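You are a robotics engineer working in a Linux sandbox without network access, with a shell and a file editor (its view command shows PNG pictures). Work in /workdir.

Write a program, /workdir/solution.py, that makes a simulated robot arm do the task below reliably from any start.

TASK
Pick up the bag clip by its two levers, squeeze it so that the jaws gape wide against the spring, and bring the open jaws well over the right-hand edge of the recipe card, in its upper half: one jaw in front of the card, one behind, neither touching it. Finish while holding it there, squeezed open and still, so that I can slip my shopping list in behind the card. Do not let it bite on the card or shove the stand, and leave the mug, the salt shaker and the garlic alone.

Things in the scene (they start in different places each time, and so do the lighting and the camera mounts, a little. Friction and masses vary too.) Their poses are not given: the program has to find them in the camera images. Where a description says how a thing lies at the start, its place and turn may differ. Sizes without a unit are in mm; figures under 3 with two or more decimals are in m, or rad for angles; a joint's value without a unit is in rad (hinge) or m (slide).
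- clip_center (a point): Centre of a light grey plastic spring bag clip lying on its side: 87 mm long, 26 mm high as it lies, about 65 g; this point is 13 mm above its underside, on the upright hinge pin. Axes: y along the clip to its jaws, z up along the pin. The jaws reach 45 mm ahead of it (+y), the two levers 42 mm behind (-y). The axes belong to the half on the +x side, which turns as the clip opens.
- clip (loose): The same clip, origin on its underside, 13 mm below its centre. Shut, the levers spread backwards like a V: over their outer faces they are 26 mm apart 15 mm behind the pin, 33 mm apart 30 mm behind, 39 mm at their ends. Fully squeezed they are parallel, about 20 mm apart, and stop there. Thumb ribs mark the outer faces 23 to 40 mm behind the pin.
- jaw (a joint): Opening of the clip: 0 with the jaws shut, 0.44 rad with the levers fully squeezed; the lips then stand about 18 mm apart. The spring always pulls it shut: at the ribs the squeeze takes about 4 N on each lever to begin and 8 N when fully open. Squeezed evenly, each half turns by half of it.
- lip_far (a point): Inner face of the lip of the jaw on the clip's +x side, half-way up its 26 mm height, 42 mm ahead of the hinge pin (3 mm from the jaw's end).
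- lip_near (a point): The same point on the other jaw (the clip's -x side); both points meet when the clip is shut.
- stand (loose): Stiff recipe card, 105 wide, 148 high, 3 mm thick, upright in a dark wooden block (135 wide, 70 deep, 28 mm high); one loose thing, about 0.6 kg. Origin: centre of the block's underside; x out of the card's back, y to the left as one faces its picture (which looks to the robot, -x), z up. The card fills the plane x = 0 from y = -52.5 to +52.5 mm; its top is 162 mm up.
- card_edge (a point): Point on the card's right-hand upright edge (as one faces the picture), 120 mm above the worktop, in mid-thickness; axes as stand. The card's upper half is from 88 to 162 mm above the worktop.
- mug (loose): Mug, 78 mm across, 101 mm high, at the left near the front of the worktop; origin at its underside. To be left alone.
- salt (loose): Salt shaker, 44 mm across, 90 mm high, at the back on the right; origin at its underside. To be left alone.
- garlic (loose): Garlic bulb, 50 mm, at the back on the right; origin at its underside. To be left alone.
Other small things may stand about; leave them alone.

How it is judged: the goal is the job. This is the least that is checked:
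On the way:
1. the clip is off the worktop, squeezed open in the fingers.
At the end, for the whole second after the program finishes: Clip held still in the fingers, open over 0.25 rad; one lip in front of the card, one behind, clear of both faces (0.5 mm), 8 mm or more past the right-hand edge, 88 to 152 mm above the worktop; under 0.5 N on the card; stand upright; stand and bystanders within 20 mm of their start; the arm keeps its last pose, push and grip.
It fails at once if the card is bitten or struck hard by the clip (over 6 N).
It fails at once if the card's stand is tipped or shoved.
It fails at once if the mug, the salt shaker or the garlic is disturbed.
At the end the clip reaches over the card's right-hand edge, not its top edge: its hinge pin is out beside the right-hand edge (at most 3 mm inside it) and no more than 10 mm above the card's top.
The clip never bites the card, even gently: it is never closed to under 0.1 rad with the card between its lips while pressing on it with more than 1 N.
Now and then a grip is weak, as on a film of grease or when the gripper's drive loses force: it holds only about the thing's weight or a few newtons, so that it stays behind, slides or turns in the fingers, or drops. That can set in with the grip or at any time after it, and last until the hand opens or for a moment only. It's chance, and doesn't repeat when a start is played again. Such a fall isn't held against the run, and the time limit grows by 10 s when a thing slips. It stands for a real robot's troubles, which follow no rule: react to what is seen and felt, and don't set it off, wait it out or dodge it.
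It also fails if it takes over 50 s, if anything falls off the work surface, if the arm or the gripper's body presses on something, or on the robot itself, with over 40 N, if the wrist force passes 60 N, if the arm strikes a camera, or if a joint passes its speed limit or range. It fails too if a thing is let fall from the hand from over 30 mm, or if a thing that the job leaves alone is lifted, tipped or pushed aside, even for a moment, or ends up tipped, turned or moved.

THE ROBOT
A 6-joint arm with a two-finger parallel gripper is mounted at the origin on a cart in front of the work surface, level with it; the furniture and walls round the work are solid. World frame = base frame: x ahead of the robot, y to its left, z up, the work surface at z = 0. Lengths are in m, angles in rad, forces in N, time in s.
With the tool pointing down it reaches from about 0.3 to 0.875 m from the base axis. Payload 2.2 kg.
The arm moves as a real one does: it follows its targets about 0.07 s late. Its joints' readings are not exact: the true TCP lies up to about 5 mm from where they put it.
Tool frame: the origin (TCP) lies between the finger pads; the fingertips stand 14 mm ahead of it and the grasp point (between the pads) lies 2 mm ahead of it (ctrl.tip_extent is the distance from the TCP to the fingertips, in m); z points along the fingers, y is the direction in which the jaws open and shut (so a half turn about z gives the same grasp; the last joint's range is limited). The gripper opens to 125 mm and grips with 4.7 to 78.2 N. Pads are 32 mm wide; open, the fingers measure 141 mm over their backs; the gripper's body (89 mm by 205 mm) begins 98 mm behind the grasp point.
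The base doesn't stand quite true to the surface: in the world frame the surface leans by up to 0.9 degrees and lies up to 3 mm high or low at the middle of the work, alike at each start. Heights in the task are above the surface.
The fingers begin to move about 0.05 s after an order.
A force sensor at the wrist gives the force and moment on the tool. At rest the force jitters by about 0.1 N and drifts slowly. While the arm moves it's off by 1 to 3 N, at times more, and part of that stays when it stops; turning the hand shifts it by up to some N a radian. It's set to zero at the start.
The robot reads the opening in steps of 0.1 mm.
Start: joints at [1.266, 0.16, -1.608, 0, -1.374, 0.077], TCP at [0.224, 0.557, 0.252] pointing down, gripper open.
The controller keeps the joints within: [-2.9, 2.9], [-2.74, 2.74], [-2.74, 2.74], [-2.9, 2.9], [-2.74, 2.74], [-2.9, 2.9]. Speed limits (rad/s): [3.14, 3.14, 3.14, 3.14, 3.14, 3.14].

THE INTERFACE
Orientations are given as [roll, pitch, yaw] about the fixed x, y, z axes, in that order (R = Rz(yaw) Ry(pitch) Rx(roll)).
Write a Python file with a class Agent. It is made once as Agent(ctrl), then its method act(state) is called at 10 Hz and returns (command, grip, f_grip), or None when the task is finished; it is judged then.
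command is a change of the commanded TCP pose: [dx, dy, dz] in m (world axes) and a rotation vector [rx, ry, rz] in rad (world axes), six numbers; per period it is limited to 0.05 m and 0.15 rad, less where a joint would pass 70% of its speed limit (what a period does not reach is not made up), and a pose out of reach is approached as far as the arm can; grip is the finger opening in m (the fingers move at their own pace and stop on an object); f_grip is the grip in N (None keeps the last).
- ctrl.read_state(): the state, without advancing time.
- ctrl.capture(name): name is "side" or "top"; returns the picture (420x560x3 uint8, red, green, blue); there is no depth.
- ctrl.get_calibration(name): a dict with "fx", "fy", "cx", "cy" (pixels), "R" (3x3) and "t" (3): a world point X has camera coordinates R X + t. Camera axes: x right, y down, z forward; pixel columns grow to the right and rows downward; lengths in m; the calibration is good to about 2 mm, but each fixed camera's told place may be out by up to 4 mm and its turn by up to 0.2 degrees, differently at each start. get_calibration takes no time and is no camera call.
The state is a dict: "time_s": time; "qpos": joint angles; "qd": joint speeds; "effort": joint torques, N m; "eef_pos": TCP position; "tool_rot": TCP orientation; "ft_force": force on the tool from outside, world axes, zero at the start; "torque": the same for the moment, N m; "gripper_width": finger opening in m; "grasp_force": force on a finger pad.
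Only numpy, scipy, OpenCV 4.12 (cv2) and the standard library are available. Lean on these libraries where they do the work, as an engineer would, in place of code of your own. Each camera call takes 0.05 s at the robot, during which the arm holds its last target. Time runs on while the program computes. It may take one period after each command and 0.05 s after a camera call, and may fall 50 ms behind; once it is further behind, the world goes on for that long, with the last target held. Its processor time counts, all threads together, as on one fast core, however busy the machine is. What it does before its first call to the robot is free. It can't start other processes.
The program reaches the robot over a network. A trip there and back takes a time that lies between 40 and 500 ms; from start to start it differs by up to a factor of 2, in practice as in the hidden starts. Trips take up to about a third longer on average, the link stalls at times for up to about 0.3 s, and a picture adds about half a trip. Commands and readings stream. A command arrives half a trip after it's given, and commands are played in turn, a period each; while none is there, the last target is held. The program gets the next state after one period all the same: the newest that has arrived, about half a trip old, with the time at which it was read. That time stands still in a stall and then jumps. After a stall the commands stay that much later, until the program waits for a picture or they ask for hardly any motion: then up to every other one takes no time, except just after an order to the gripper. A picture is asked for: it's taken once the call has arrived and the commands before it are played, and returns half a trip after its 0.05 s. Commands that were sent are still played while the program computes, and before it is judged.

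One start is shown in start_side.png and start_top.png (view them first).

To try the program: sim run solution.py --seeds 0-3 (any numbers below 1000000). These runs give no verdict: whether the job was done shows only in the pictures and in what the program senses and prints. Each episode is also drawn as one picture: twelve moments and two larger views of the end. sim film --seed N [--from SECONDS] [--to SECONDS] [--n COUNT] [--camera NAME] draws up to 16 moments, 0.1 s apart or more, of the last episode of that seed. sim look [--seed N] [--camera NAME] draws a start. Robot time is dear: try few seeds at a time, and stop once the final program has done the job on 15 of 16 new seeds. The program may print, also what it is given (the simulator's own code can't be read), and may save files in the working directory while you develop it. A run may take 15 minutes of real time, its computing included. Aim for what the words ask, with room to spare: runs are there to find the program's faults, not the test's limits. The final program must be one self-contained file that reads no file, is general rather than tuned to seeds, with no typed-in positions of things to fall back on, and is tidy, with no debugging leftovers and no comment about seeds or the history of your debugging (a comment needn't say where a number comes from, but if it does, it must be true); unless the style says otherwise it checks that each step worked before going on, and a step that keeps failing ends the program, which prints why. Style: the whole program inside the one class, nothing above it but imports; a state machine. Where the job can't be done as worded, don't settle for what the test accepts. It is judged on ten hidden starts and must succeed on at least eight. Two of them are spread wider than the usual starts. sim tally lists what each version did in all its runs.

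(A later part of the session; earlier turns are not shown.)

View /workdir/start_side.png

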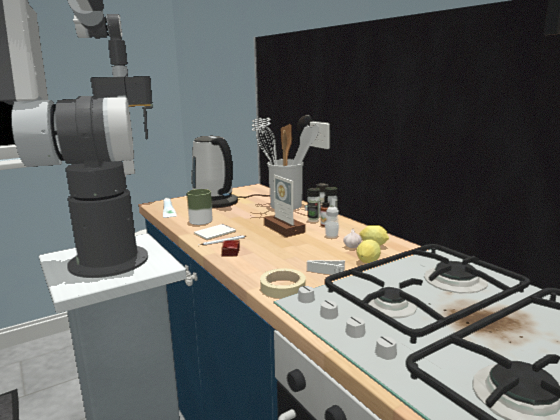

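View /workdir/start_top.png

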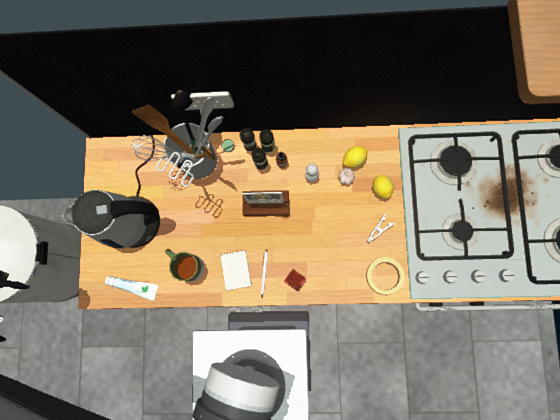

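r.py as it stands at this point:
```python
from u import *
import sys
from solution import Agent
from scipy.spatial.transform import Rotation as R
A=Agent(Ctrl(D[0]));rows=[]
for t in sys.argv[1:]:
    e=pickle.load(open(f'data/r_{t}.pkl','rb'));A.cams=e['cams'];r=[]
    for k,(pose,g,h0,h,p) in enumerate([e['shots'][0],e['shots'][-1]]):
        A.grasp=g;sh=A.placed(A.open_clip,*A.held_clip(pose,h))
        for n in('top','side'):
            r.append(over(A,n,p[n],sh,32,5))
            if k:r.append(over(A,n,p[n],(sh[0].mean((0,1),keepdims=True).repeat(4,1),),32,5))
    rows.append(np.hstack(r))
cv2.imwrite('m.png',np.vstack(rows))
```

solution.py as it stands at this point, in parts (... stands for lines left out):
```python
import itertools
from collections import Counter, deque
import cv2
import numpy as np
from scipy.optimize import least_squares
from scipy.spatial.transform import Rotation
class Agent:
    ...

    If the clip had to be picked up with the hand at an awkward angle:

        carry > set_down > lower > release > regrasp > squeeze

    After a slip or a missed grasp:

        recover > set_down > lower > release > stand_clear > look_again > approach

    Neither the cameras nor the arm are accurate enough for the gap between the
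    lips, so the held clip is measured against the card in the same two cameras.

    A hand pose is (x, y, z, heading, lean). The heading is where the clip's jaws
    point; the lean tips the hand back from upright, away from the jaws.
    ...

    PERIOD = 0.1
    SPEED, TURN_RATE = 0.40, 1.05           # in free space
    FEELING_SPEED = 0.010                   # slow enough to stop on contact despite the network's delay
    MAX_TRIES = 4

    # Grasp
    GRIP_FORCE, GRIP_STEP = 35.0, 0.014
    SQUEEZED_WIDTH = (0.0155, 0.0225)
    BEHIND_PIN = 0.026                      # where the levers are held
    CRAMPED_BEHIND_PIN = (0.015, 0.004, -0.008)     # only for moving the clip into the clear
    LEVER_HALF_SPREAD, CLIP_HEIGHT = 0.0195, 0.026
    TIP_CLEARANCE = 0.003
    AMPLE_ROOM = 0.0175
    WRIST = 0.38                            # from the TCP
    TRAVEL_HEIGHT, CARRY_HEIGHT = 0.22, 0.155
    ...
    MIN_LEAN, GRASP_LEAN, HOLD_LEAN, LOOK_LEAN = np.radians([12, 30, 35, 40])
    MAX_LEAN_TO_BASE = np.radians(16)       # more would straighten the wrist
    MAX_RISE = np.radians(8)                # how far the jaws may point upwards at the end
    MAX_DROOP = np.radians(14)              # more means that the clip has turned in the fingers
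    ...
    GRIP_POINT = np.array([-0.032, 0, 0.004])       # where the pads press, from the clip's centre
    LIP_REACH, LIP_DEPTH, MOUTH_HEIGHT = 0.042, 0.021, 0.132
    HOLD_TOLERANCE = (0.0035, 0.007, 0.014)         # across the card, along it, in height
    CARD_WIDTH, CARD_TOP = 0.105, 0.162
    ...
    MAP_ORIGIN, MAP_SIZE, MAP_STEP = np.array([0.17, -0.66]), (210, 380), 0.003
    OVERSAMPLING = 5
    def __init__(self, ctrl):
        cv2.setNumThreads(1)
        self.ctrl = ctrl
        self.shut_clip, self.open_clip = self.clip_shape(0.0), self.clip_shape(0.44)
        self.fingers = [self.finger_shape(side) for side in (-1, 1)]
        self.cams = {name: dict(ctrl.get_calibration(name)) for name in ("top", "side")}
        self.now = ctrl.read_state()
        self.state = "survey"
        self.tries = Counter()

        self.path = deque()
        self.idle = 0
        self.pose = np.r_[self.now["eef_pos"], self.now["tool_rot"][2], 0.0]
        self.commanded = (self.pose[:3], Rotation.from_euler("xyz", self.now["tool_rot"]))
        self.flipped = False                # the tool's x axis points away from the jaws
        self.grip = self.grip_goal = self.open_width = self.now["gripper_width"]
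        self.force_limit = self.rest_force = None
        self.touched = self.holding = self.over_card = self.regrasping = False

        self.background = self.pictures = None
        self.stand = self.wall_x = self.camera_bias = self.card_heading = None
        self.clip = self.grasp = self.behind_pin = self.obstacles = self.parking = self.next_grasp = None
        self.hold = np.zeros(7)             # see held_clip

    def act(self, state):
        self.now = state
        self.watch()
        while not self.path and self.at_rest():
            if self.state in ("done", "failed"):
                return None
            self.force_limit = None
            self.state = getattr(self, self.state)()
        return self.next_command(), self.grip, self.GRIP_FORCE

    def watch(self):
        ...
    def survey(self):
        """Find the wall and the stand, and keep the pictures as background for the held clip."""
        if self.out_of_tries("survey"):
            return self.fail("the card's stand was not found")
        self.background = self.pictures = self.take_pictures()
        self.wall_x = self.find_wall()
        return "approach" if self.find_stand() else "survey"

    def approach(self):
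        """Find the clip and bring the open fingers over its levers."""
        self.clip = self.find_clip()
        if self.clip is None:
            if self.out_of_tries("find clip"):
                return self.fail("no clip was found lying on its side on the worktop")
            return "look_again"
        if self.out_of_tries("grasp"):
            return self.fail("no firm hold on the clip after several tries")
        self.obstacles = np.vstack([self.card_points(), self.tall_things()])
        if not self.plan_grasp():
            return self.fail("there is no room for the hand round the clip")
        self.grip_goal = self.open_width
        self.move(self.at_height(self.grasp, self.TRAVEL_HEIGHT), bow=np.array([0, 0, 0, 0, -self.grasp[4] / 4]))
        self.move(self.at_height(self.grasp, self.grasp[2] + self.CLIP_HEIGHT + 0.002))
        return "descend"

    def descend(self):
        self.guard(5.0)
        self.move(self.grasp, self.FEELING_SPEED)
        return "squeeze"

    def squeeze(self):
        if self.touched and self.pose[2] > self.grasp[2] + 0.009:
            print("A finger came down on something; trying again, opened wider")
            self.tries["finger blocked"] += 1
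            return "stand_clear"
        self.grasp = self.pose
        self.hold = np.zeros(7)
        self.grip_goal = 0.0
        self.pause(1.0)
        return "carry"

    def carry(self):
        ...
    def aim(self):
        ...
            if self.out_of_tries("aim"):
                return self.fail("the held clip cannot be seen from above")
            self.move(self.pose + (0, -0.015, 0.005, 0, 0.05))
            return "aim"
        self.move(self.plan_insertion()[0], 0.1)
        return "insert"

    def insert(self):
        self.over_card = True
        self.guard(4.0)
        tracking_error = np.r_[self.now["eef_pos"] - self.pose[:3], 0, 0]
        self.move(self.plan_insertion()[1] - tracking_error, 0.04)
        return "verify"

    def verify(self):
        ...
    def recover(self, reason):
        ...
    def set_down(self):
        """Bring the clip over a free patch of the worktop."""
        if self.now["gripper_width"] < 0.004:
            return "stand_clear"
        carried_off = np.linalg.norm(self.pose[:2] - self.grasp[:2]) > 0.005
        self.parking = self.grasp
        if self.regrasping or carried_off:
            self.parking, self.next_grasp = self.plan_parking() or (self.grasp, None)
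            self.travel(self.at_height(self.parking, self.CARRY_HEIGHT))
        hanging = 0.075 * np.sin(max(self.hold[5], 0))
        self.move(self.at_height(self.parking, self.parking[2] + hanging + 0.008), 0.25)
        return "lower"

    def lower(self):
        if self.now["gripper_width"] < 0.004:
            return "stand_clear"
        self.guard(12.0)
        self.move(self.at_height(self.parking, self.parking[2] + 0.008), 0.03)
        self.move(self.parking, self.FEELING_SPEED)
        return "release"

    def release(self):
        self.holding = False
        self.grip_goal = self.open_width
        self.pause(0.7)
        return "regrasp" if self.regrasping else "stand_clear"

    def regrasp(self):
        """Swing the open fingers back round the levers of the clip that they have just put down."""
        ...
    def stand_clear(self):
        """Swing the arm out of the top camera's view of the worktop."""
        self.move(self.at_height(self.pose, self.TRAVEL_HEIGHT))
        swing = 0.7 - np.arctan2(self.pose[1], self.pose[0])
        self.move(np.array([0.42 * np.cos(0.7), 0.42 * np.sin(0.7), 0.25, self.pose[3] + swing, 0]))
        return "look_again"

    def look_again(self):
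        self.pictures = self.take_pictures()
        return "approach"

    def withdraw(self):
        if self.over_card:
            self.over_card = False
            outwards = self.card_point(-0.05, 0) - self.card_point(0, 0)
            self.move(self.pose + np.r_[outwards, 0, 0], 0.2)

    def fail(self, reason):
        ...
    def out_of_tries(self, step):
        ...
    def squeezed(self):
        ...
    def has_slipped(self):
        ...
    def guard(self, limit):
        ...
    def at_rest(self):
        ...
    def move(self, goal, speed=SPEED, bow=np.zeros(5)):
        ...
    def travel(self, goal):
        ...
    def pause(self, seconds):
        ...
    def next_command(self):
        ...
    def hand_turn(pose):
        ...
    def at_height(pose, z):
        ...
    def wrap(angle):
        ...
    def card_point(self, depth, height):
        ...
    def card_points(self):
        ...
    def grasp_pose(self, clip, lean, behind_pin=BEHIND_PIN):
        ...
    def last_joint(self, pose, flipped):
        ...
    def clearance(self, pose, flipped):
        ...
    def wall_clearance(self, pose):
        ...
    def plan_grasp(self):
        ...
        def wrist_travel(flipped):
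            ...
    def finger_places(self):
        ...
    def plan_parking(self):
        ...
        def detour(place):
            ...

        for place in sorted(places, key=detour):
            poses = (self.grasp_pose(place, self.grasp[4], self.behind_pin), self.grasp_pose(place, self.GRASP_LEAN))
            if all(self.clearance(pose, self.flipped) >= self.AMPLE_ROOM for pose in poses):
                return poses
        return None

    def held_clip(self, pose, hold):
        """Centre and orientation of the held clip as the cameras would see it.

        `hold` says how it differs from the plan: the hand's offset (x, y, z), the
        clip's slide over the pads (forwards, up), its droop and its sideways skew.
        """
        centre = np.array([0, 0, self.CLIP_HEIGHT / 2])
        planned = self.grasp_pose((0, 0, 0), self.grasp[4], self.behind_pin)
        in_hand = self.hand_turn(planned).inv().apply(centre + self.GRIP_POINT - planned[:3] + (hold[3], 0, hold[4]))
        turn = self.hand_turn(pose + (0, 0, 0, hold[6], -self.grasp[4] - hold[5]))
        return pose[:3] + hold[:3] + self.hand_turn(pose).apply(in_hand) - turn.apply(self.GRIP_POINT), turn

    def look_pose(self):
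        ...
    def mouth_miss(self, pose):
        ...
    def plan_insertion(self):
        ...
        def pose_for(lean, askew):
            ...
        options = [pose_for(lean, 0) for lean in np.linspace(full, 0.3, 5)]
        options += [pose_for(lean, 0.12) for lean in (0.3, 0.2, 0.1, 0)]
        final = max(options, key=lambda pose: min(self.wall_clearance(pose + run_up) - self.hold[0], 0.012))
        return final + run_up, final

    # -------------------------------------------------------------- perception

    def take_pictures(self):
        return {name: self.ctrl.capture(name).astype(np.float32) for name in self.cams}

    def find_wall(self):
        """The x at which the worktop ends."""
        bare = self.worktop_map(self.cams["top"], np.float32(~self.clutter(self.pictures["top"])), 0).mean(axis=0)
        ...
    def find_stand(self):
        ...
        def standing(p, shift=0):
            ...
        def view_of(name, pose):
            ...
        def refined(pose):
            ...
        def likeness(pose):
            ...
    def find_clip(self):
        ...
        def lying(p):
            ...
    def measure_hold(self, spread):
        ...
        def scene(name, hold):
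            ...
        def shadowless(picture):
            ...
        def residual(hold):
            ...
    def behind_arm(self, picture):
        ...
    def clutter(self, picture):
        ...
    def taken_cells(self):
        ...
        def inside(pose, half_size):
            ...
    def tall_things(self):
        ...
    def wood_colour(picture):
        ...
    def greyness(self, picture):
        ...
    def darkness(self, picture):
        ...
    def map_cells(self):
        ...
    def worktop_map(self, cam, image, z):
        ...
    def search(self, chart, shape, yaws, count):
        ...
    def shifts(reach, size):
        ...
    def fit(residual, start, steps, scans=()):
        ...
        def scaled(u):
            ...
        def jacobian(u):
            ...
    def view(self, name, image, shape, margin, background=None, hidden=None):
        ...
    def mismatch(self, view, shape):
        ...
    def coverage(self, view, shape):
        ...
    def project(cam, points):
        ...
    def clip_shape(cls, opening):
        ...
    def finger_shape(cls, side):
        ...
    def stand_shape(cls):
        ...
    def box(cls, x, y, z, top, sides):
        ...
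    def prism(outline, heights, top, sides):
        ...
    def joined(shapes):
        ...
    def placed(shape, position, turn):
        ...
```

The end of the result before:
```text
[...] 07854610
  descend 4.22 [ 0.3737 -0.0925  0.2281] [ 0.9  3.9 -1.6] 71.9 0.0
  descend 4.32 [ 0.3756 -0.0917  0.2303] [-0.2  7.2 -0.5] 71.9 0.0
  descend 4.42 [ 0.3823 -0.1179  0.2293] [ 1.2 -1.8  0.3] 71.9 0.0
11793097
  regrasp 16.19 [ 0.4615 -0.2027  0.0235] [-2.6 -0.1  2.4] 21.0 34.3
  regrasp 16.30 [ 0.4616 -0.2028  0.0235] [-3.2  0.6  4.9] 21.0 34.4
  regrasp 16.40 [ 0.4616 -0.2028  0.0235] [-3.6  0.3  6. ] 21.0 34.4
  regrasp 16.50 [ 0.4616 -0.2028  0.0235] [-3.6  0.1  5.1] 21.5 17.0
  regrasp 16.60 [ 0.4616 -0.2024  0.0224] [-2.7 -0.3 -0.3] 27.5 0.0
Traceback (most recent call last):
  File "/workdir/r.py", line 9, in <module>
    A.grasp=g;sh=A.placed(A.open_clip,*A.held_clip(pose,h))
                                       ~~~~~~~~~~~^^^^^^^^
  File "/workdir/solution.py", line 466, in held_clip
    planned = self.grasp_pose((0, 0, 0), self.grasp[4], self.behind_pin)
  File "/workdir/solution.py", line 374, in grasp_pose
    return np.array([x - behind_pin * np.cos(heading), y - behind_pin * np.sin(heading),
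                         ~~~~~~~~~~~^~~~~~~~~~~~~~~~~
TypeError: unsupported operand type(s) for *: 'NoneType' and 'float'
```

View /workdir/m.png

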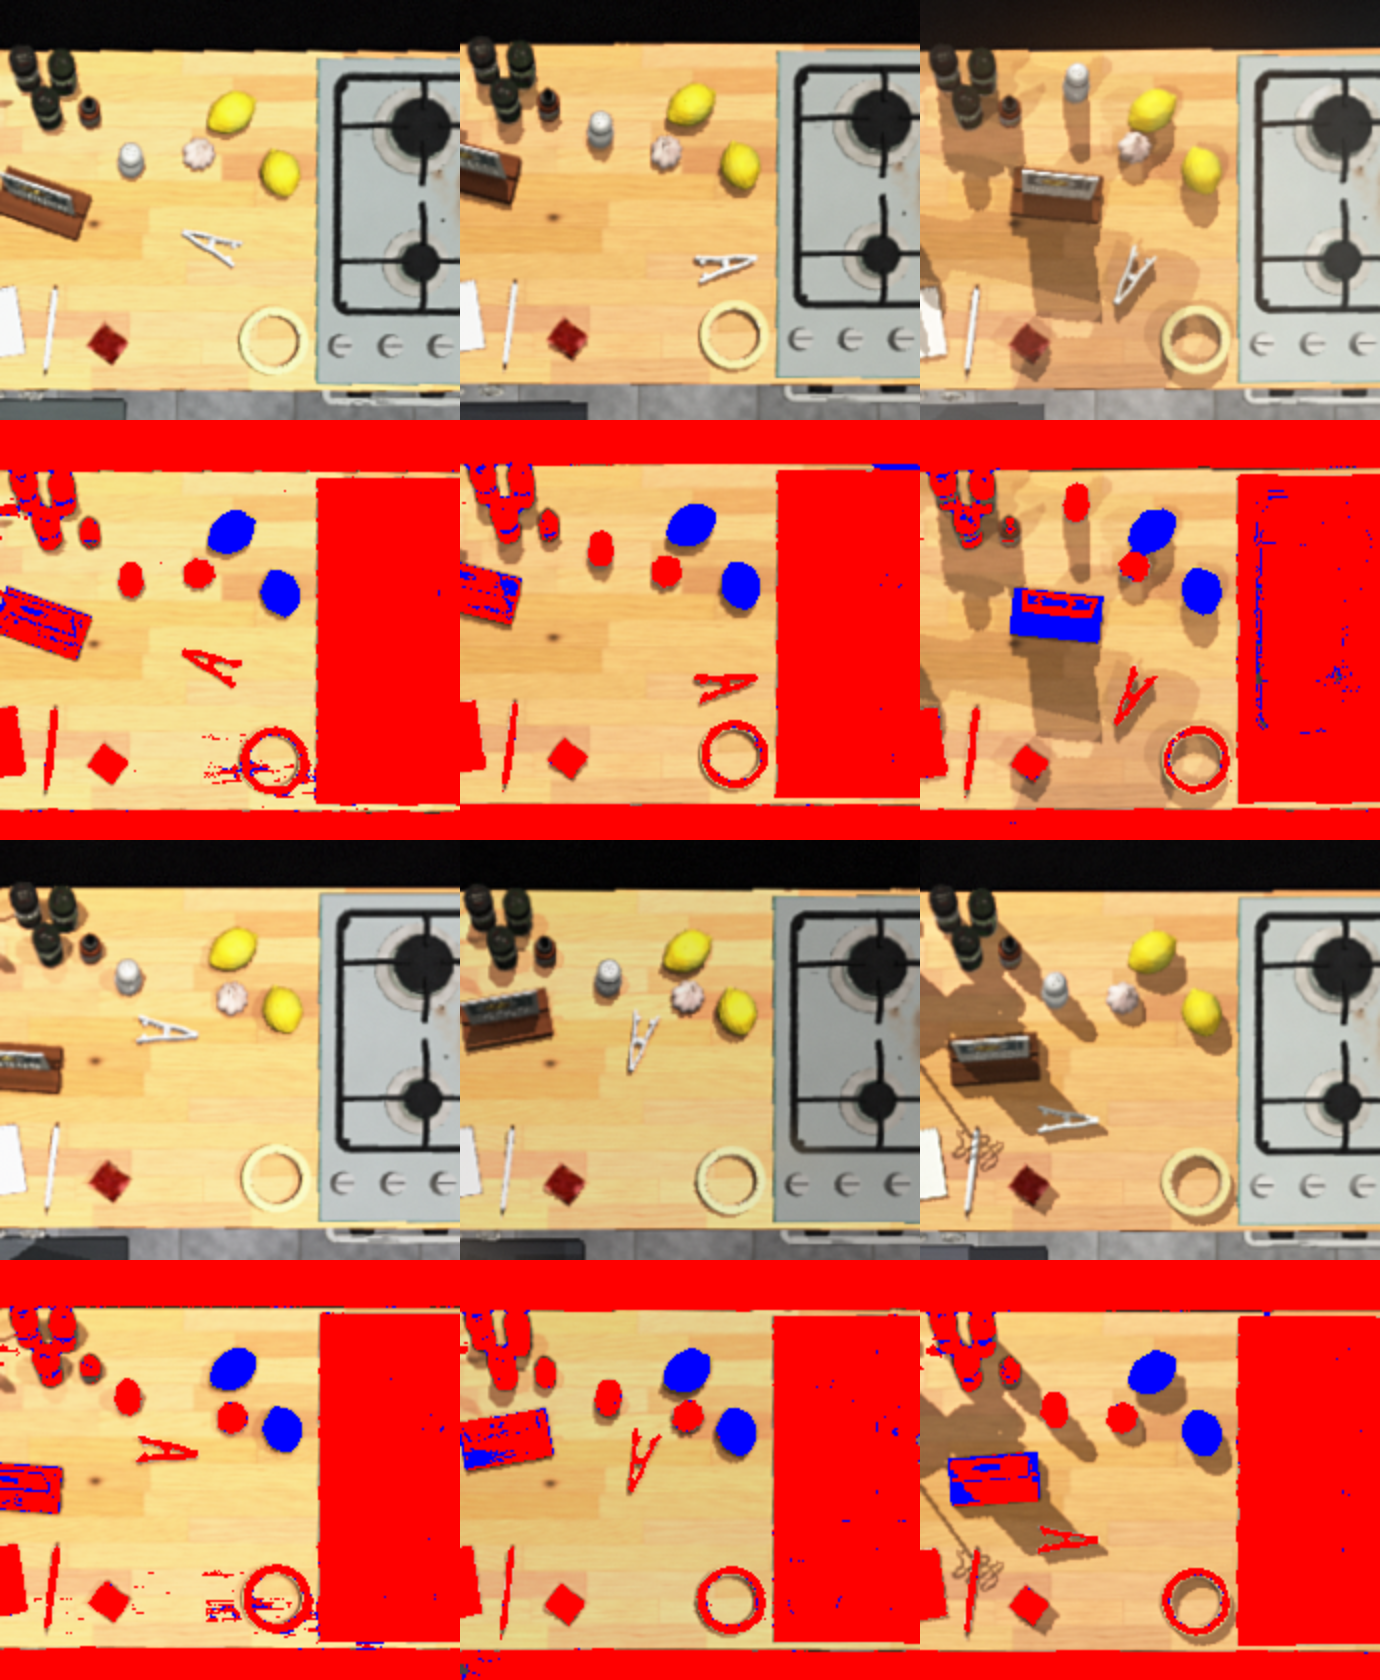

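```bash
cd /workdir; sed -i 's/A.grasp=g;/A.grasp=g;A.behind_pin=.026;/' r.py; python3 r.py 09483698 11793097 10512794 10863873
```

View /workdir/m.png

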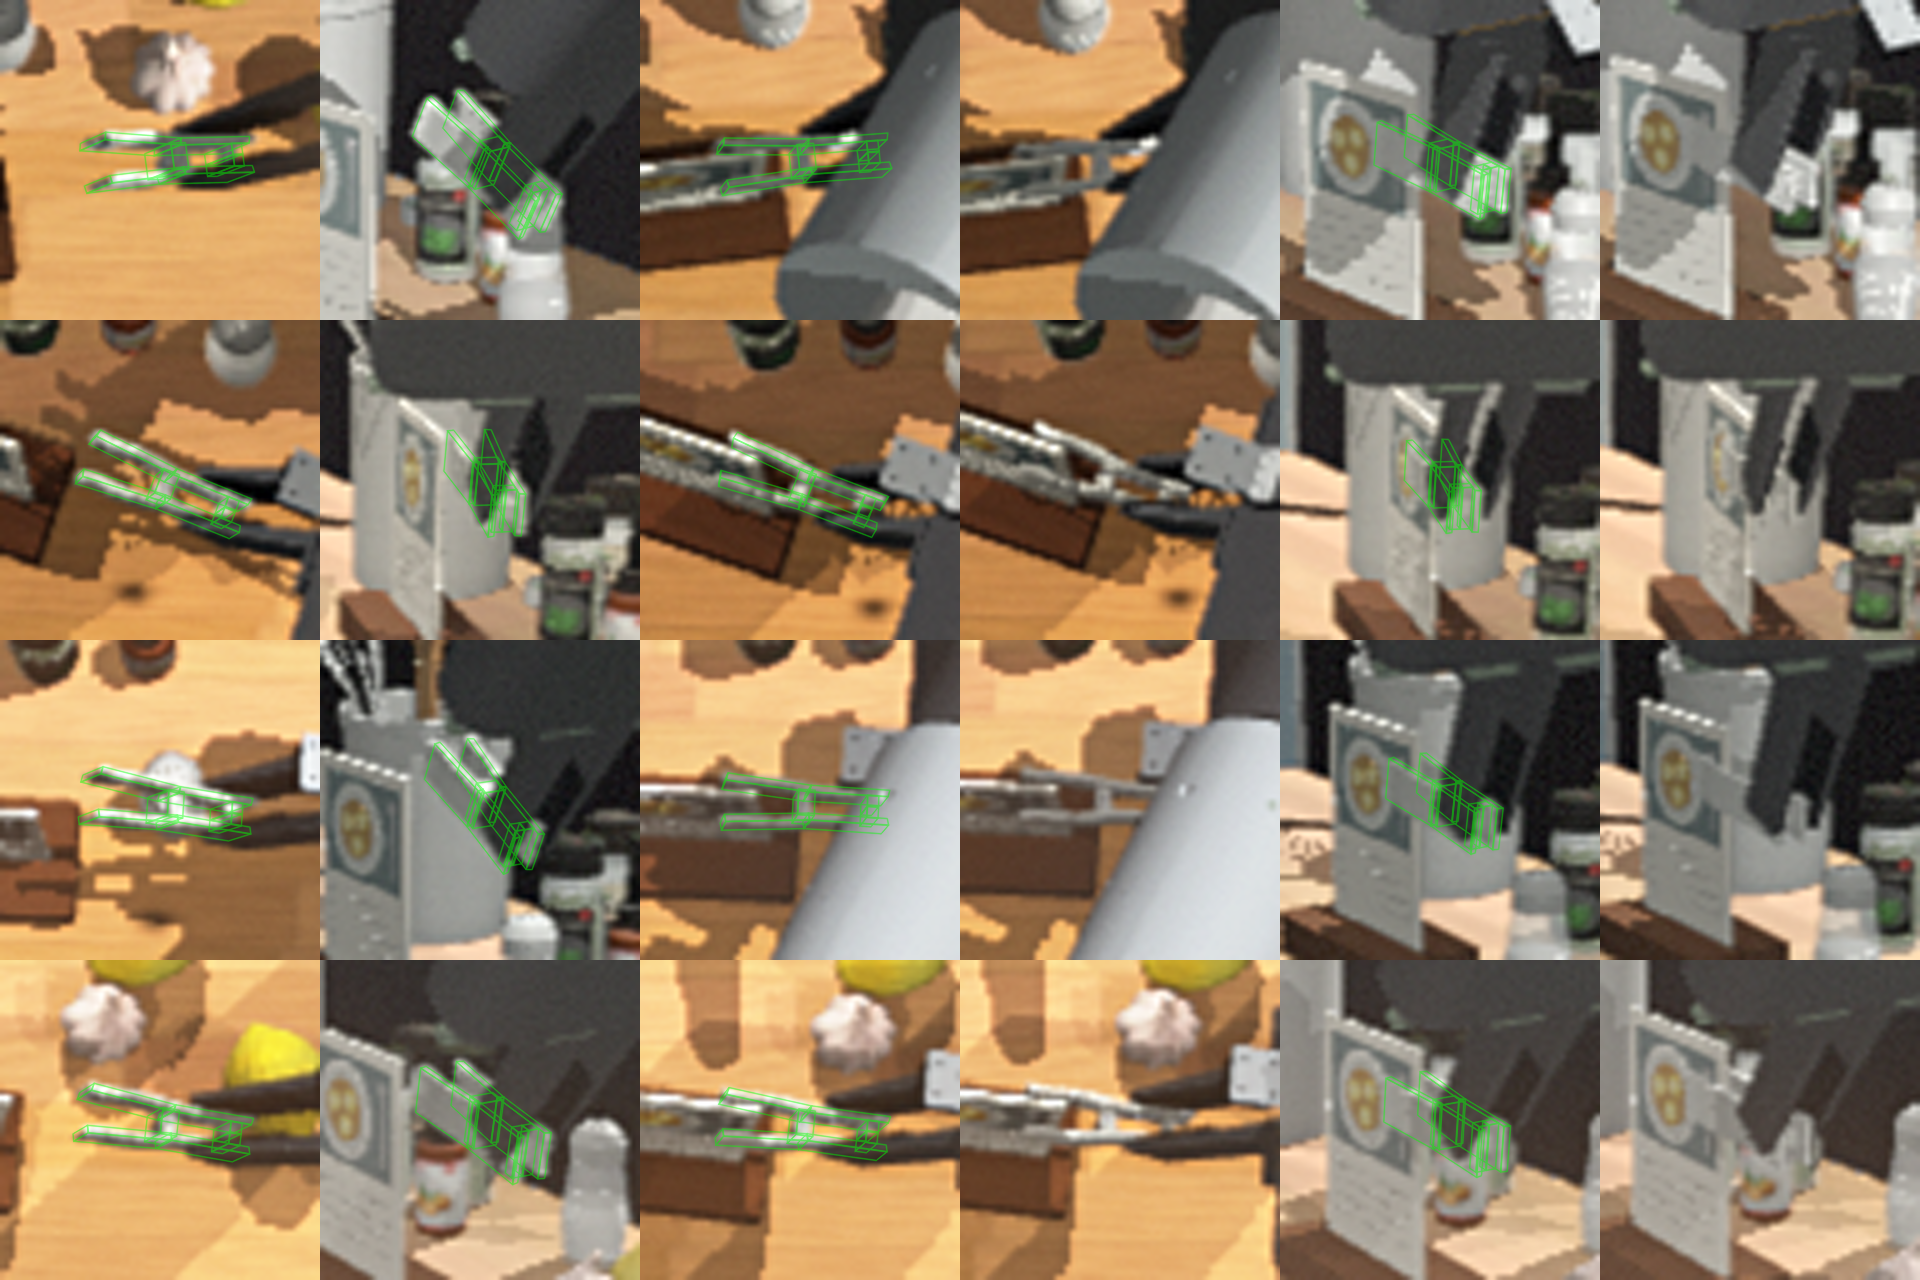

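```bash
cd /workdir; python3 - <<'E'
s=open('solution.py').read()
def rep(a,b):
    global s
    assert s.count(a)==1,a
    s=s.replace(a,b)
def between(a,b,new):
    global s
    i=s.index(a);j=s.index(b,i);s=s[:i]+new+s[j:]
between('        if self.out_of_tries("survey")','    def approach','''        self.cams = {name: dict(self.ctrl.get_calibration(name)) for name in ("top", "side")}
        self.background = self.take_pictures()
        self.wall_x = self.find_wall()
        if self.find_stand():
            return "approach"
        return self.fail("the card's stand was not found") if self.out_of_tries("find stand") else "survey"

''')
rep('''        self.cams = {name: dict(ctrl.get_calibration(name)) for name in ("top", "side")}\n''','')
rep("self.background = self.pictures = None","self.cams = self.background = None")
between("    def look_again","    def withdraw","")
s=s.replace('"look_again"','"survey"').replace("> look_again > approach","> survey").replace("self.pictures","self.background")
between("        hanging =","    def release",'''        self.move(self.over_parking(self.hold[5]), 0.25)
        return "lower"

    def lower(self):
        """Lay the clip down. One that has slipped is held lightly, so that it can turn back."""
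        if self.now["gripper_width"] < self.EMPTY_WIDTH:
            return "release"
        if not self.regrasping:
            self.grip_force = self.LIGHT_FORCE
        self.guard(18.0)
        level = self.at_height(self.parking, self.parking[2] + 0.008)
        droop = self.hold[5]
        self.move(level, 0.05, self.over_parking(droop / 2) - (self.over_parking(droop) + self.over_parking(0)) / 2)
        self.move(self.parking, self.FEELING_SPEED)
        return "release"

''')
rep('''        if self.now["gripper_width"] < 0.004:
            return "stand_clear"''','''        if self.now["gripper_width"] < self.EMPTY_WIDTH:
            return "release"''')
rep('''        self.move(self.over_parking(self.hold[5]), 0.25)
''','''        hover = self.over_parking(self.hold[5])
        if not self.regrasping:             # the jaws may hang lower than is known
            hover[2] = max(hover[2], min(self.pose[2], self.parking[2] + 0.06))
        self.move(hover, 0.25)
''')
rep('''    def held_clip(''','''    def over_parking(self, droop):
        """The hand pose that holds the tips of drooping jaws just over their parking place."""
        reach = self.behind_pin + self.LIP_REACH
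        ahead, up = reach * (1 - np.cos(droop)), reach * np.sin(max(droop, 0)) + 0.008
        return self.parking + (ahead * np.cos(self.parking[3]), ahead * np.sin(self.parking[3]), up, 0, 0)

    def held_clip(''')
rep("    GRIP_FORCE, GRIP_STEP = 35.0, 0.014\n    SQUEEZED_WIDTH = (0.0155, 0.0225)\n","    GRIP_FORCE, LIGHT_FORCE = 35.0, 15.0\n    GRIP_STEP = 0.014                       # per period\n    SQUEEZED_WIDTH, EMPTY_WIDTH = (0.0155, 0.0225), 0.004\n")
rep("self.grip, self.GRIP_FORCE","self.grip, self.grip_force")
rep("        self.force_limit = self.rest_force = None\n","        self.grip_force = self.GRIP_FORCE\n        self.force_limit = self.rest_force = None\n")
rep("        self.grip_goal = 0.0\n","        self.grip_goal, self.grip_force = 0.0, self.GRIP_FORCE\n")
rep("grey > 55","grey > 45")
rep("    def descend(self):\n",'    def descend(self):\n        """Feel the way down on both sides of the levers."""\n')
rep("    def squeeze(self):\n",'    def squeeze(self):\n        """Close the fingers, unless they were stopped short of the worktop."""\n')
rep("    def insert(self):\n",'    def insert(self):\n        """Slide the open jaws over the edge, along the card\'s plane."""\n')
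rep("    def release(self):\n",'    def release(self):\n        """Open the fingers."""\n')
rep("    def withdraw(self):\n","    # ----------------------------------------------------------- state helpers\n\n    def withdraw(self):\n")
open('solution.py','w').write(s)
s=open('dbg_tail.py').read()
between("    def look_again","    def take_p","")
open('dbg_tail.py','w').write(s)
E
cat solution.py dbg_tail.py > dbg.py
cat dbg.py - > exp.py <<'E'
Dbg=Agent
class Agent(Dbg):
    once=True
    def carry(s):
        r=super().carry()
        if r=='aim' and s.once: s.once=False; s.grasp=s.grasp-(0,0,0,0,.6)
        return r
E
sim run exp.py --seeds 8
cat dbg.py - > exp.py <<'E'
Dbg=Agent
class Agent(Dbg):
    n=0
    def act(s,st):
        r=super().act(st)
        if r is None: return r
        s.n+= s.state=='aim' or s.n>0
        return (r[0],.06,r[2]) if 22<s.n<27 else r
E
sim run exp.py --seeds 10; sed -n 1,345p solution.py; awk 'length>120' solution.py
```

```text
seed 8: ran (40.82 s, 2.65 s of it while the program computed)
  peaks (forces smoothed over 0.04 s; joint_speed as a share of its limit): {'wrist_N': 7.14, 'joint_speed': 0.29}
  printed:
    aim [ -1.5  -0.9   4.4   3.2  -5.2 600.3  -2.1] seen w 18.5 miss [ -0.6 -55.4  27.6]
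    Starting over: the clip has shifted in the fingers
    aim [-1.8 -1.3  4.5  8.7 -0.7  4.2  7.5] seen w 18.5 miss [ -1.7 -54.7  27.9]
    verify [-0.5 -1.6  4.6  8.9 -0.5 10.2 12.1] seen w 18.5 miss [ 0.9 -1.5 -0.1]
    07966194 stand [0.487 0.011 0.229] lean 35.0 descend@0.0 squeeze@6.6 carry@10.0 aim@11.0 lower@13.6 release@17.3 stand_clear@20.3 survey@21.0 descend@24.2 squeeze@29.1 carry@32.5 aim@33.5 insert@35.5 verify@37.2 done@38.7
seed 8 drawn, picture: /workdir/pics/film_36_8.png
1 run
seed 10: ran (26.24 s, 5.17 s of it while the program computed)
  peaks (forces smoothed over 0.04 s; joint_speed as a share of its limit): {'wrist_N': 2.45, 'joint_speed': 0.4}
  printed:
    Starting over: the grip gave way
    Giving up: no clip was found lying on its side on the worktop
    09076043 stand [ 0.465  0.068 -0.143] lean 0.0 descend@0.0 squeeze@5.2 carry@8.6 aim@9.6 set_down@12.0 lower@12.3 stand_clear@14.8 survey@15.5 failed@18.5
seed 10 drawn, picture: /workdir/pics/film_37_10.png
1 run
import itertools
from collections import Counter, deque

import cv2
import numpy as np
from scipy.optimize import least_squares
from scipy.spatial.transform import Rotation


class Agent:
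    """Squeezes the bag clip open and holds it over the right-hand edge of the card.

    A state machine. Each state is a method that checks the step before it, queues
    a motion and names the next state, which runs once the arm is at rest:

        survey > approach > descend > squeeze > carry > aim > insert > verify > done

    If the clip had to be picked up with the hand at an awkward angle:

        carry > set_down > lower > release > regrasp > squeeze

    After a slip or a missed grasp:

        recover > set_down > lower > release > stand_clear > survey

    Neither the cameras nor the arm are accurate enough for the gap between the
    lips, so the held clip is measured against the card in the same two cameras.

    A hand pose is (x, y, z, heading, lean). The heading is where the clip's jaws
    point; the lean tips the hand back from upright, away from the jaws.
    """

    PERIOD = 0.1
    SPEED, TURN_RATE = 0.40, 1.05           # in free space
    FEELING_SPEED = 0.010                   # slow enough to stop on contact despite the network's delay
    MAX_TRIES = 4

    # Grasp
    GRIP_FORCE, LIGHT_FORCE = 35.0, 15.0
    GRIP_STEP = 0.014                       # per period
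    SQUEEZED_WIDTH, EMPTY_WIDTH = (0.0155, 0.0225), 0.004
    BEHIND_PIN = 0.026                      # where the levers are held
    CRAMPED_BEHIND_PIN = (0.015, 0.004, -0.008)     # only for moving the clip into the clear
    LEVER_HALF_SPREAD, CLIP_HEIGHT = 0.0195, 0.026
    TIP_CLEARANCE = 0.003
    AMPLE_ROOM = 0.0175
    WRIST = 0.38                            # from the TCP
    TRAVEL_HEIGHT, CARRY_HEIGHT = 0.22, 0.155

    # Leaning back shows the jaws to the top camera and keeps the gripper's body
    # away from the card and from whatever stands round it.
    MIN_LEAN, GRASP_LEAN, HOLD_LEAN, LOOK_LEAN = np.radians([12, 30, 35, 40])
    MAX_LEAN_TO_BASE = np.radians(16)       # more would straighten the wrist
    MAX_RISE = np.radians(8)                # how far the jaws may point upwards at the end
    MAX_DROOP = np.radians(14)              # more means that the clip has turned in the fingers

    # Hold
    GRIP_POINT = np.array([-0.032, 0, 0.004])       # where the pads press, from the clip's centre
    LIP_REACH, LIP_DEPTH, MOUTH_HEIGHT = 0.042, 0.021, 0.132
    HOLD_TOLERANCE = (0.0035, 0.007, 0.014)         # across the card, along it, in height
    CARD_WIDTH, CARD_TOP = 0.105, 0.162

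    # Vision
    MAP_ORIGIN, MAP_SIZE, MAP_STEP = np.array([0.17, -0.66]), (210, 380), 0.003
    OVERSAMPLING = 5

    def __init__(self, ctrl):
        cv2.setNumThreads(1)
        self.ctrl = ctrl
        self.shut_clip, self.open_clip = self.clip_shape(0.0), self.clip_shape(0.44)
        self.fingers = [self.finger_shape(side) for side in (-1, 1)]
        self.now = ctrl.read_state()
        self.state = "survey"
        self.tries = Counter()

        self.path = deque()
        self.idle = 0
        self.pose = np.r_[self.now["eef_pos"], self.now["tool_rot"][2], 0.0]
        self.commanded = (self.pose[:3], Rotation.from_euler("xyz", self.now["tool_rot"]))
        self.flipped = False                # the tool's x axis points away from the jaws
        self.grip = self.grip_goal = self.open_width = self.now["gripper_width"]
        self.grip_force = self.GRIP_FORCE
        self.force_limit = self.rest_force = None
        self.touched = self.holding = self.over_card = self.regrasping = False

        self.cams = self.background = None
        self.stand = self.wall_x = self.camera_bias = self.card_heading = None
        self.clip = self.grasp = self.behind_pin = self.obstacles = self.parking = self.next_grasp = None
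        self.hold = np.zeros(7)             # see held_clip

    def act(self, state):
        self.now = state
        self.watch()
        while not self.path and self.at_rest():
            if self.state in ("done", "failed"):
                return None
            self.force_limit = None
            self.state = getattr(self, self.state)()
        return self.next_command(), self.grip, self.grip_force

    def watch(self):
        """Break off the motion when the grip gives way or the hand touches something."""
        if self.holding and not self.squeezed():
            self.path.clear()
            self.force_limit = None
            self.state = self.recover("the grip gave way")
        elif self.force_limit and np.linalg.norm(self.now["ft_force"] - self.rest_force) > self.force_limit:
            self.force_limit, self.touched = None, True
            self.path = deque([np.r_[self.now["eef_pos"], self.pose[3:]] + (0, 0, 0.002, 0, 0)])
            self.pause(0.4)

    # ------------------------------------------------------------------ states

    def survey(self):
        """Find the wall and the stand, and keep the pictures as background for the held clip."""
        self.cams = {name: dict(self.ctrl.get_calibration(name)) for name in ("top", "side")}
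        self.background = self.take_pictures()
        self.wall_x = self.find_wall()
        if self.find_stand():
            return "approach"
        return self.fail("the card's stand was not found") if self.out_of_tries("find stand") else "survey"

    def approach(self):
        """Find the clip and bring the open fingers over its levers."""
        self.clip = self.find_clip()
        if self.clip is None:
            if self.out_of_tries("find clip"):
                return self.fail("no clip was found lying on its side on the worktop")
            return "survey"
        if self.out_of_tries("grasp"):
            return self.fail("no firm hold on the clip after several tries")
        self.obstacles = np.vstack([self.card_points(), self.tall_things()])
        if not self.plan_grasp():
            return self.fail("there is no room for the hand round the clip")
        self.grip_goal = self.open_width
        self.move(self.at_height(self.grasp, self.TRAVEL_HEIGHT), bow=np.array([0, 0, 0, 0, -self.grasp[4] / 4]))
        self.move(self.at_height(self.grasp, self.grasp[2] + self.CLIP_HEIGHT + 0.002))
        return "descend"

    def descend(self):
        """Feel the way down on both sides of the levers."""
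        self.guard(5.0)
        self.move(self.grasp, self.FEELING_SPEED)
        return "squeeze"

    def squeeze(self):
        """Close the fingers, unless they were stopped short of the worktop."""
        if self.touched and self.pose[2] > self.grasp[2] + 0.009:
            print("A finger came down on something; trying again, opened wider")
            self.tries["finger blocked"] += 1
            return "stand_clear"
        self.grasp = self.pose
        self.hold = np.zeros(7)
        self.grip_goal, self.grip_force = 0.0, self.GRIP_FORCE
        self.pause(1.0)
        return "carry"

    def carry(self):
        """Lift the clip and hold it up to the cameras, in line with the card."""
        if not self.squeezed():
            if self.idle < 4:               # the reading may be late
                self.pause(0.1)
                return "carry"
            print("The levers did not squeeze together; trying again")
            return "release"
        self.holding = True
        awkward = self.grasp[4] < self.MIN_LEAN or self.behind_pin != self.BEHIND_PIN
        if awkward and self.plan_parking():
            self.regrasping = True
            return "set_down"
        self.travel(self.look_pose())
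        return "aim"

    def aim(self):
        """Measure the held clip and line its mouth up with the card's edge."""
        self.hold, jaws = self.measure_hold(spread=0.007)
        if jaws == "missing" or self.has_slipped():
            return self.recover("the clip has shifted in the fingers")
        if jaws == "hidden":
            if self.out_of_tries("aim"):
                return self.fail("the held clip cannot be seen from above")
            self.move(self.pose + (0, -0.015, 0.005, 0, 0.05))
            return "aim"
        self.move(self.plan_insertion()[0], 0.1)
        return "insert"

    def insert(self):
        """Slide the open jaws over the edge, along the card's plane."""
        self.over_card = True
        self.guard(4.0)
        tracking_error = np.r_[self.now["eef_pos"] - self.pose[:3], 0, 0]
        self.move(self.plan_insertion()[1] - tracking_error, 0.04)
        return "verify"

    def verify(self):
        """Check that the card lies well inside the mouth, midway between the lips."""
        if not self.touched:
            self.hold, jaws = self.measure_hold(spread=0.001)
            if jaws == "missing" or self.has_slipped():
                return self.recover("the clip has shifted in the fingers")
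            miss = self.mouth_miss(np.r_[self.now["eef_pos"], self.pose[3:]])
            error = np.max(np.abs(Rotation.from_euler("z", -self.stand[2]).apply(miss)) / self.HOLD_TOLERANCE)
            if 0.5 < error < 1.5 and self.tries["trim"] < 2:
                self.tries["trim"] += 1
                self.move(self.pose - np.r_[miss, 0, 0], 0.02)
                self.pause(0.3)
                return "verify"
            if error < 1:
                self.pause(0.2)             # for a fresh reading of the grip
                return "done"
        if self.out_of_tries("insert"):
            self.withdraw()
            return self.fail("the jaws could not be placed clear of the card")
        print("The jaws are not centred on the card; aiming again")
        self.withdraw()
        return "carry"

    def recover(self, reason):
        """Get away from the card, and put the clip down if it is still in the fingers."""
        print("Starting over:", reason)
        self.holding = self.regrasping = False
        self.withdraw()
        return "set_down"

    def set_down(self):
        """Bring the clip over a free patch of the worktop."""
        if self.now["gripper_width"] < self.EMPTY_WIDTH:
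            return "release"
        carried_off = np.linalg.norm(self.pose[:2] - self.grasp[:2]) > 0.005
        self.parking = self.grasp
        if self.regrasping or carried_off:
            self.parking, self.next_grasp = self.plan_parking() or (self.grasp, None)
            self.travel(self.at_height(self.parking, self.CARRY_HEIGHT))
        hover = self.over_parking(self.hold[5])
        if not self.regrasping:             # the jaws may hang lower than is known
            hover[2] = max(hover[2], min(self.pose[2], self.parking[2] + 0.06))
        self.move(hover, 0.25)
        return "lower"

    def lower(self):
        """Lay the clip down. One that has slipped is held lightly, so that it can turn back."""
        if self.now["gripper_width"] < self.EMPTY_WIDTH:
            return "release"
        if not self.regrasping:
            self.grip_force = self.LIGHT_FORCE
        self.guard(18.0)
        level = self.at_height(self.parking, self.parking[2] + 0.008)
        droop = self.hold[5]
        self.move(level, 0.05, self.over_parking(droop / 2) - (self.over_parking(droop) + self.over_parking(0)) / 2)
        self.move(self.parking, self.FEELING_SPEED)
        return "release"

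    def release(self):
        """Open the fingers."""
        self.holding = False
        self.grip_goal = self.open_width
        self.pause(0.7)
        return "regrasp" if self.regrasping else "stand_clear"

    def regrasp(self):
        """Swing the open fingers back round the levers of the clip that they have just put down."""
        self.regrasping = self.touched = False
        self.behind_pin = self.BEHIND_PIN
        self.move(self.next_grasp, 0.05, bow=np.array([0, 0, 0.001, 0, 0]))
        return "squeeze"

    def stand_clear(self):
        """Swing the arm out of the top camera's view of the worktop."""
        self.move(self.at_height(self.pose, self.TRAVEL_HEIGHT))
        swing = 0.7 - np.arctan2(self.pose[1], self.pose[0])
        self.move(np.array([0.42 * np.cos(0.7), 0.42 * np.sin(0.7), 0.25, self.pose[3] + swing, 0]))
        return "survey"

    # ----------------------------------------------------------- state helpers

    def withdraw(self):
        if self.over_card:
            self.over_card = False
            outwards = self.card_point(-0.05, 0) - self.card_point(0, 0)
            self.move(self.pose + np.r_[outwards, 0, 0], 0.2)

    def fail(self, reason):
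        print("Giving up:", reason)
        self.holding = False
        return "failed"

    def out_of_tries(self, step):
        self.tries[step] += 1
        return self.tries[step] > self.MAX_TRIES

    def squeezed(self):
        return self.SQUEEZED_WIDTH[0] < self.now["gripper_width"] < self.SQUEEZED_WIDTH[1]

    def has_slipped(self):
        return abs(self.hold[5]) > self.MAX_DROOP or np.linalg.norm(self.hold[3:5]) > 0.018

    # ------------------------------------------------------------------ motion

    def guard(self, limit):
        """Have the next motion stop if the wrist force changes by more than `limit`."""
        self.force_limit, self.rest_force, self.touched = limit, np.array(self.now["ft_force"]), False

    def at_rest(self):
        """Whether the arm has arrived. What it has fallen short by is commanded again."""
        position, turn = np.array(self.now["eef_pos"]), Rotation.from_euler("xyz", self.now["tool_rot"])
        there = (np.linalg.norm(position - self.commanded[0]) < 0.0025
                 and (turn * self.commanded[1].inv()).magnitude() < 0.015)
        if there or self.state == "failed":
            return np.abs(self.now["qd"]).max() < 0.03 or self.idle > 15
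        if self.idle > 15:
            if self.out_of_tries("arrive"):
                self.state = self.fail("the arm does not reach its target")
                return True
            goal, self.pose = self.pose, np.r_[position, self.pose[3:]]
            self.commanded, self.idle = (position, turn), 0
            self.move(goal, 0.05)
        return False

    def move(self, goal, speed=SPEED, bow=np.zeros(5)):
        """Queue a move with a smooth start and stop; half-way it is `bow` off the straight line."""
        start = self.path[-1] if self.path else self.pose
        change = goal - start
        extent = np.abs(change) + np.pi * np.abs(bow)
        cruise = max(np.linalg.norm(extent[:3]) / speed, np.linalg.norm(extent[3:] * (1, 1.5)) / self.TURN_RATE, 0.001)
        ramp = min(0.5, np.sqrt(cruise / 2))
        times = (np.arange(np.ceil((max(cruise, ramp) + ramp) / self.PERIOD)) + 0.5) * self.PERIOD
        rates = np.minimum(np.minimum(times, times[::-1]), ramp)
        for share in np.cumsum(rates) / rates.sum():
            self.path.append(start + share * change + np.sin(np.pi * share) * bow)

    def travel(self, goal):
        """Carry the clip to a pose at carrying height, by way of a higher level if it passes the card.

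        In a wide turn the hand straightens up, or the wrist would swing into the wall or the base.
        """
        route = np.linspace(self.pose[:2], goal[:2], 30)
        gap = np.linalg.norm(route[:, None] - self.card_points()[:, :2], axis=2).min()
        height = self.CARRY_HEIGHT if gap > 0.1 else self.TRAVEL_HEIGHT
        straighten = max(self.pose[4] + goal[4] - 0.1, 0) / 2 * np.clip(abs(goal[3] - self.pose[3]) - 0.7, 0, 1)
        self.move(self.at_height(self.pose, height), 0.3)
        self.move(self.at_height(goal, height), 0.3, straighten * np.array([0, 0, 0.06, 0, -1]))
        self.move(goal, 0.3)

    def pause(self, seconds):
        self.path.extend([self.path[-1] if self.path else self.pose] * round(seconds / self.PERIOD))
```

View /workdir/pics/film_37_10.png

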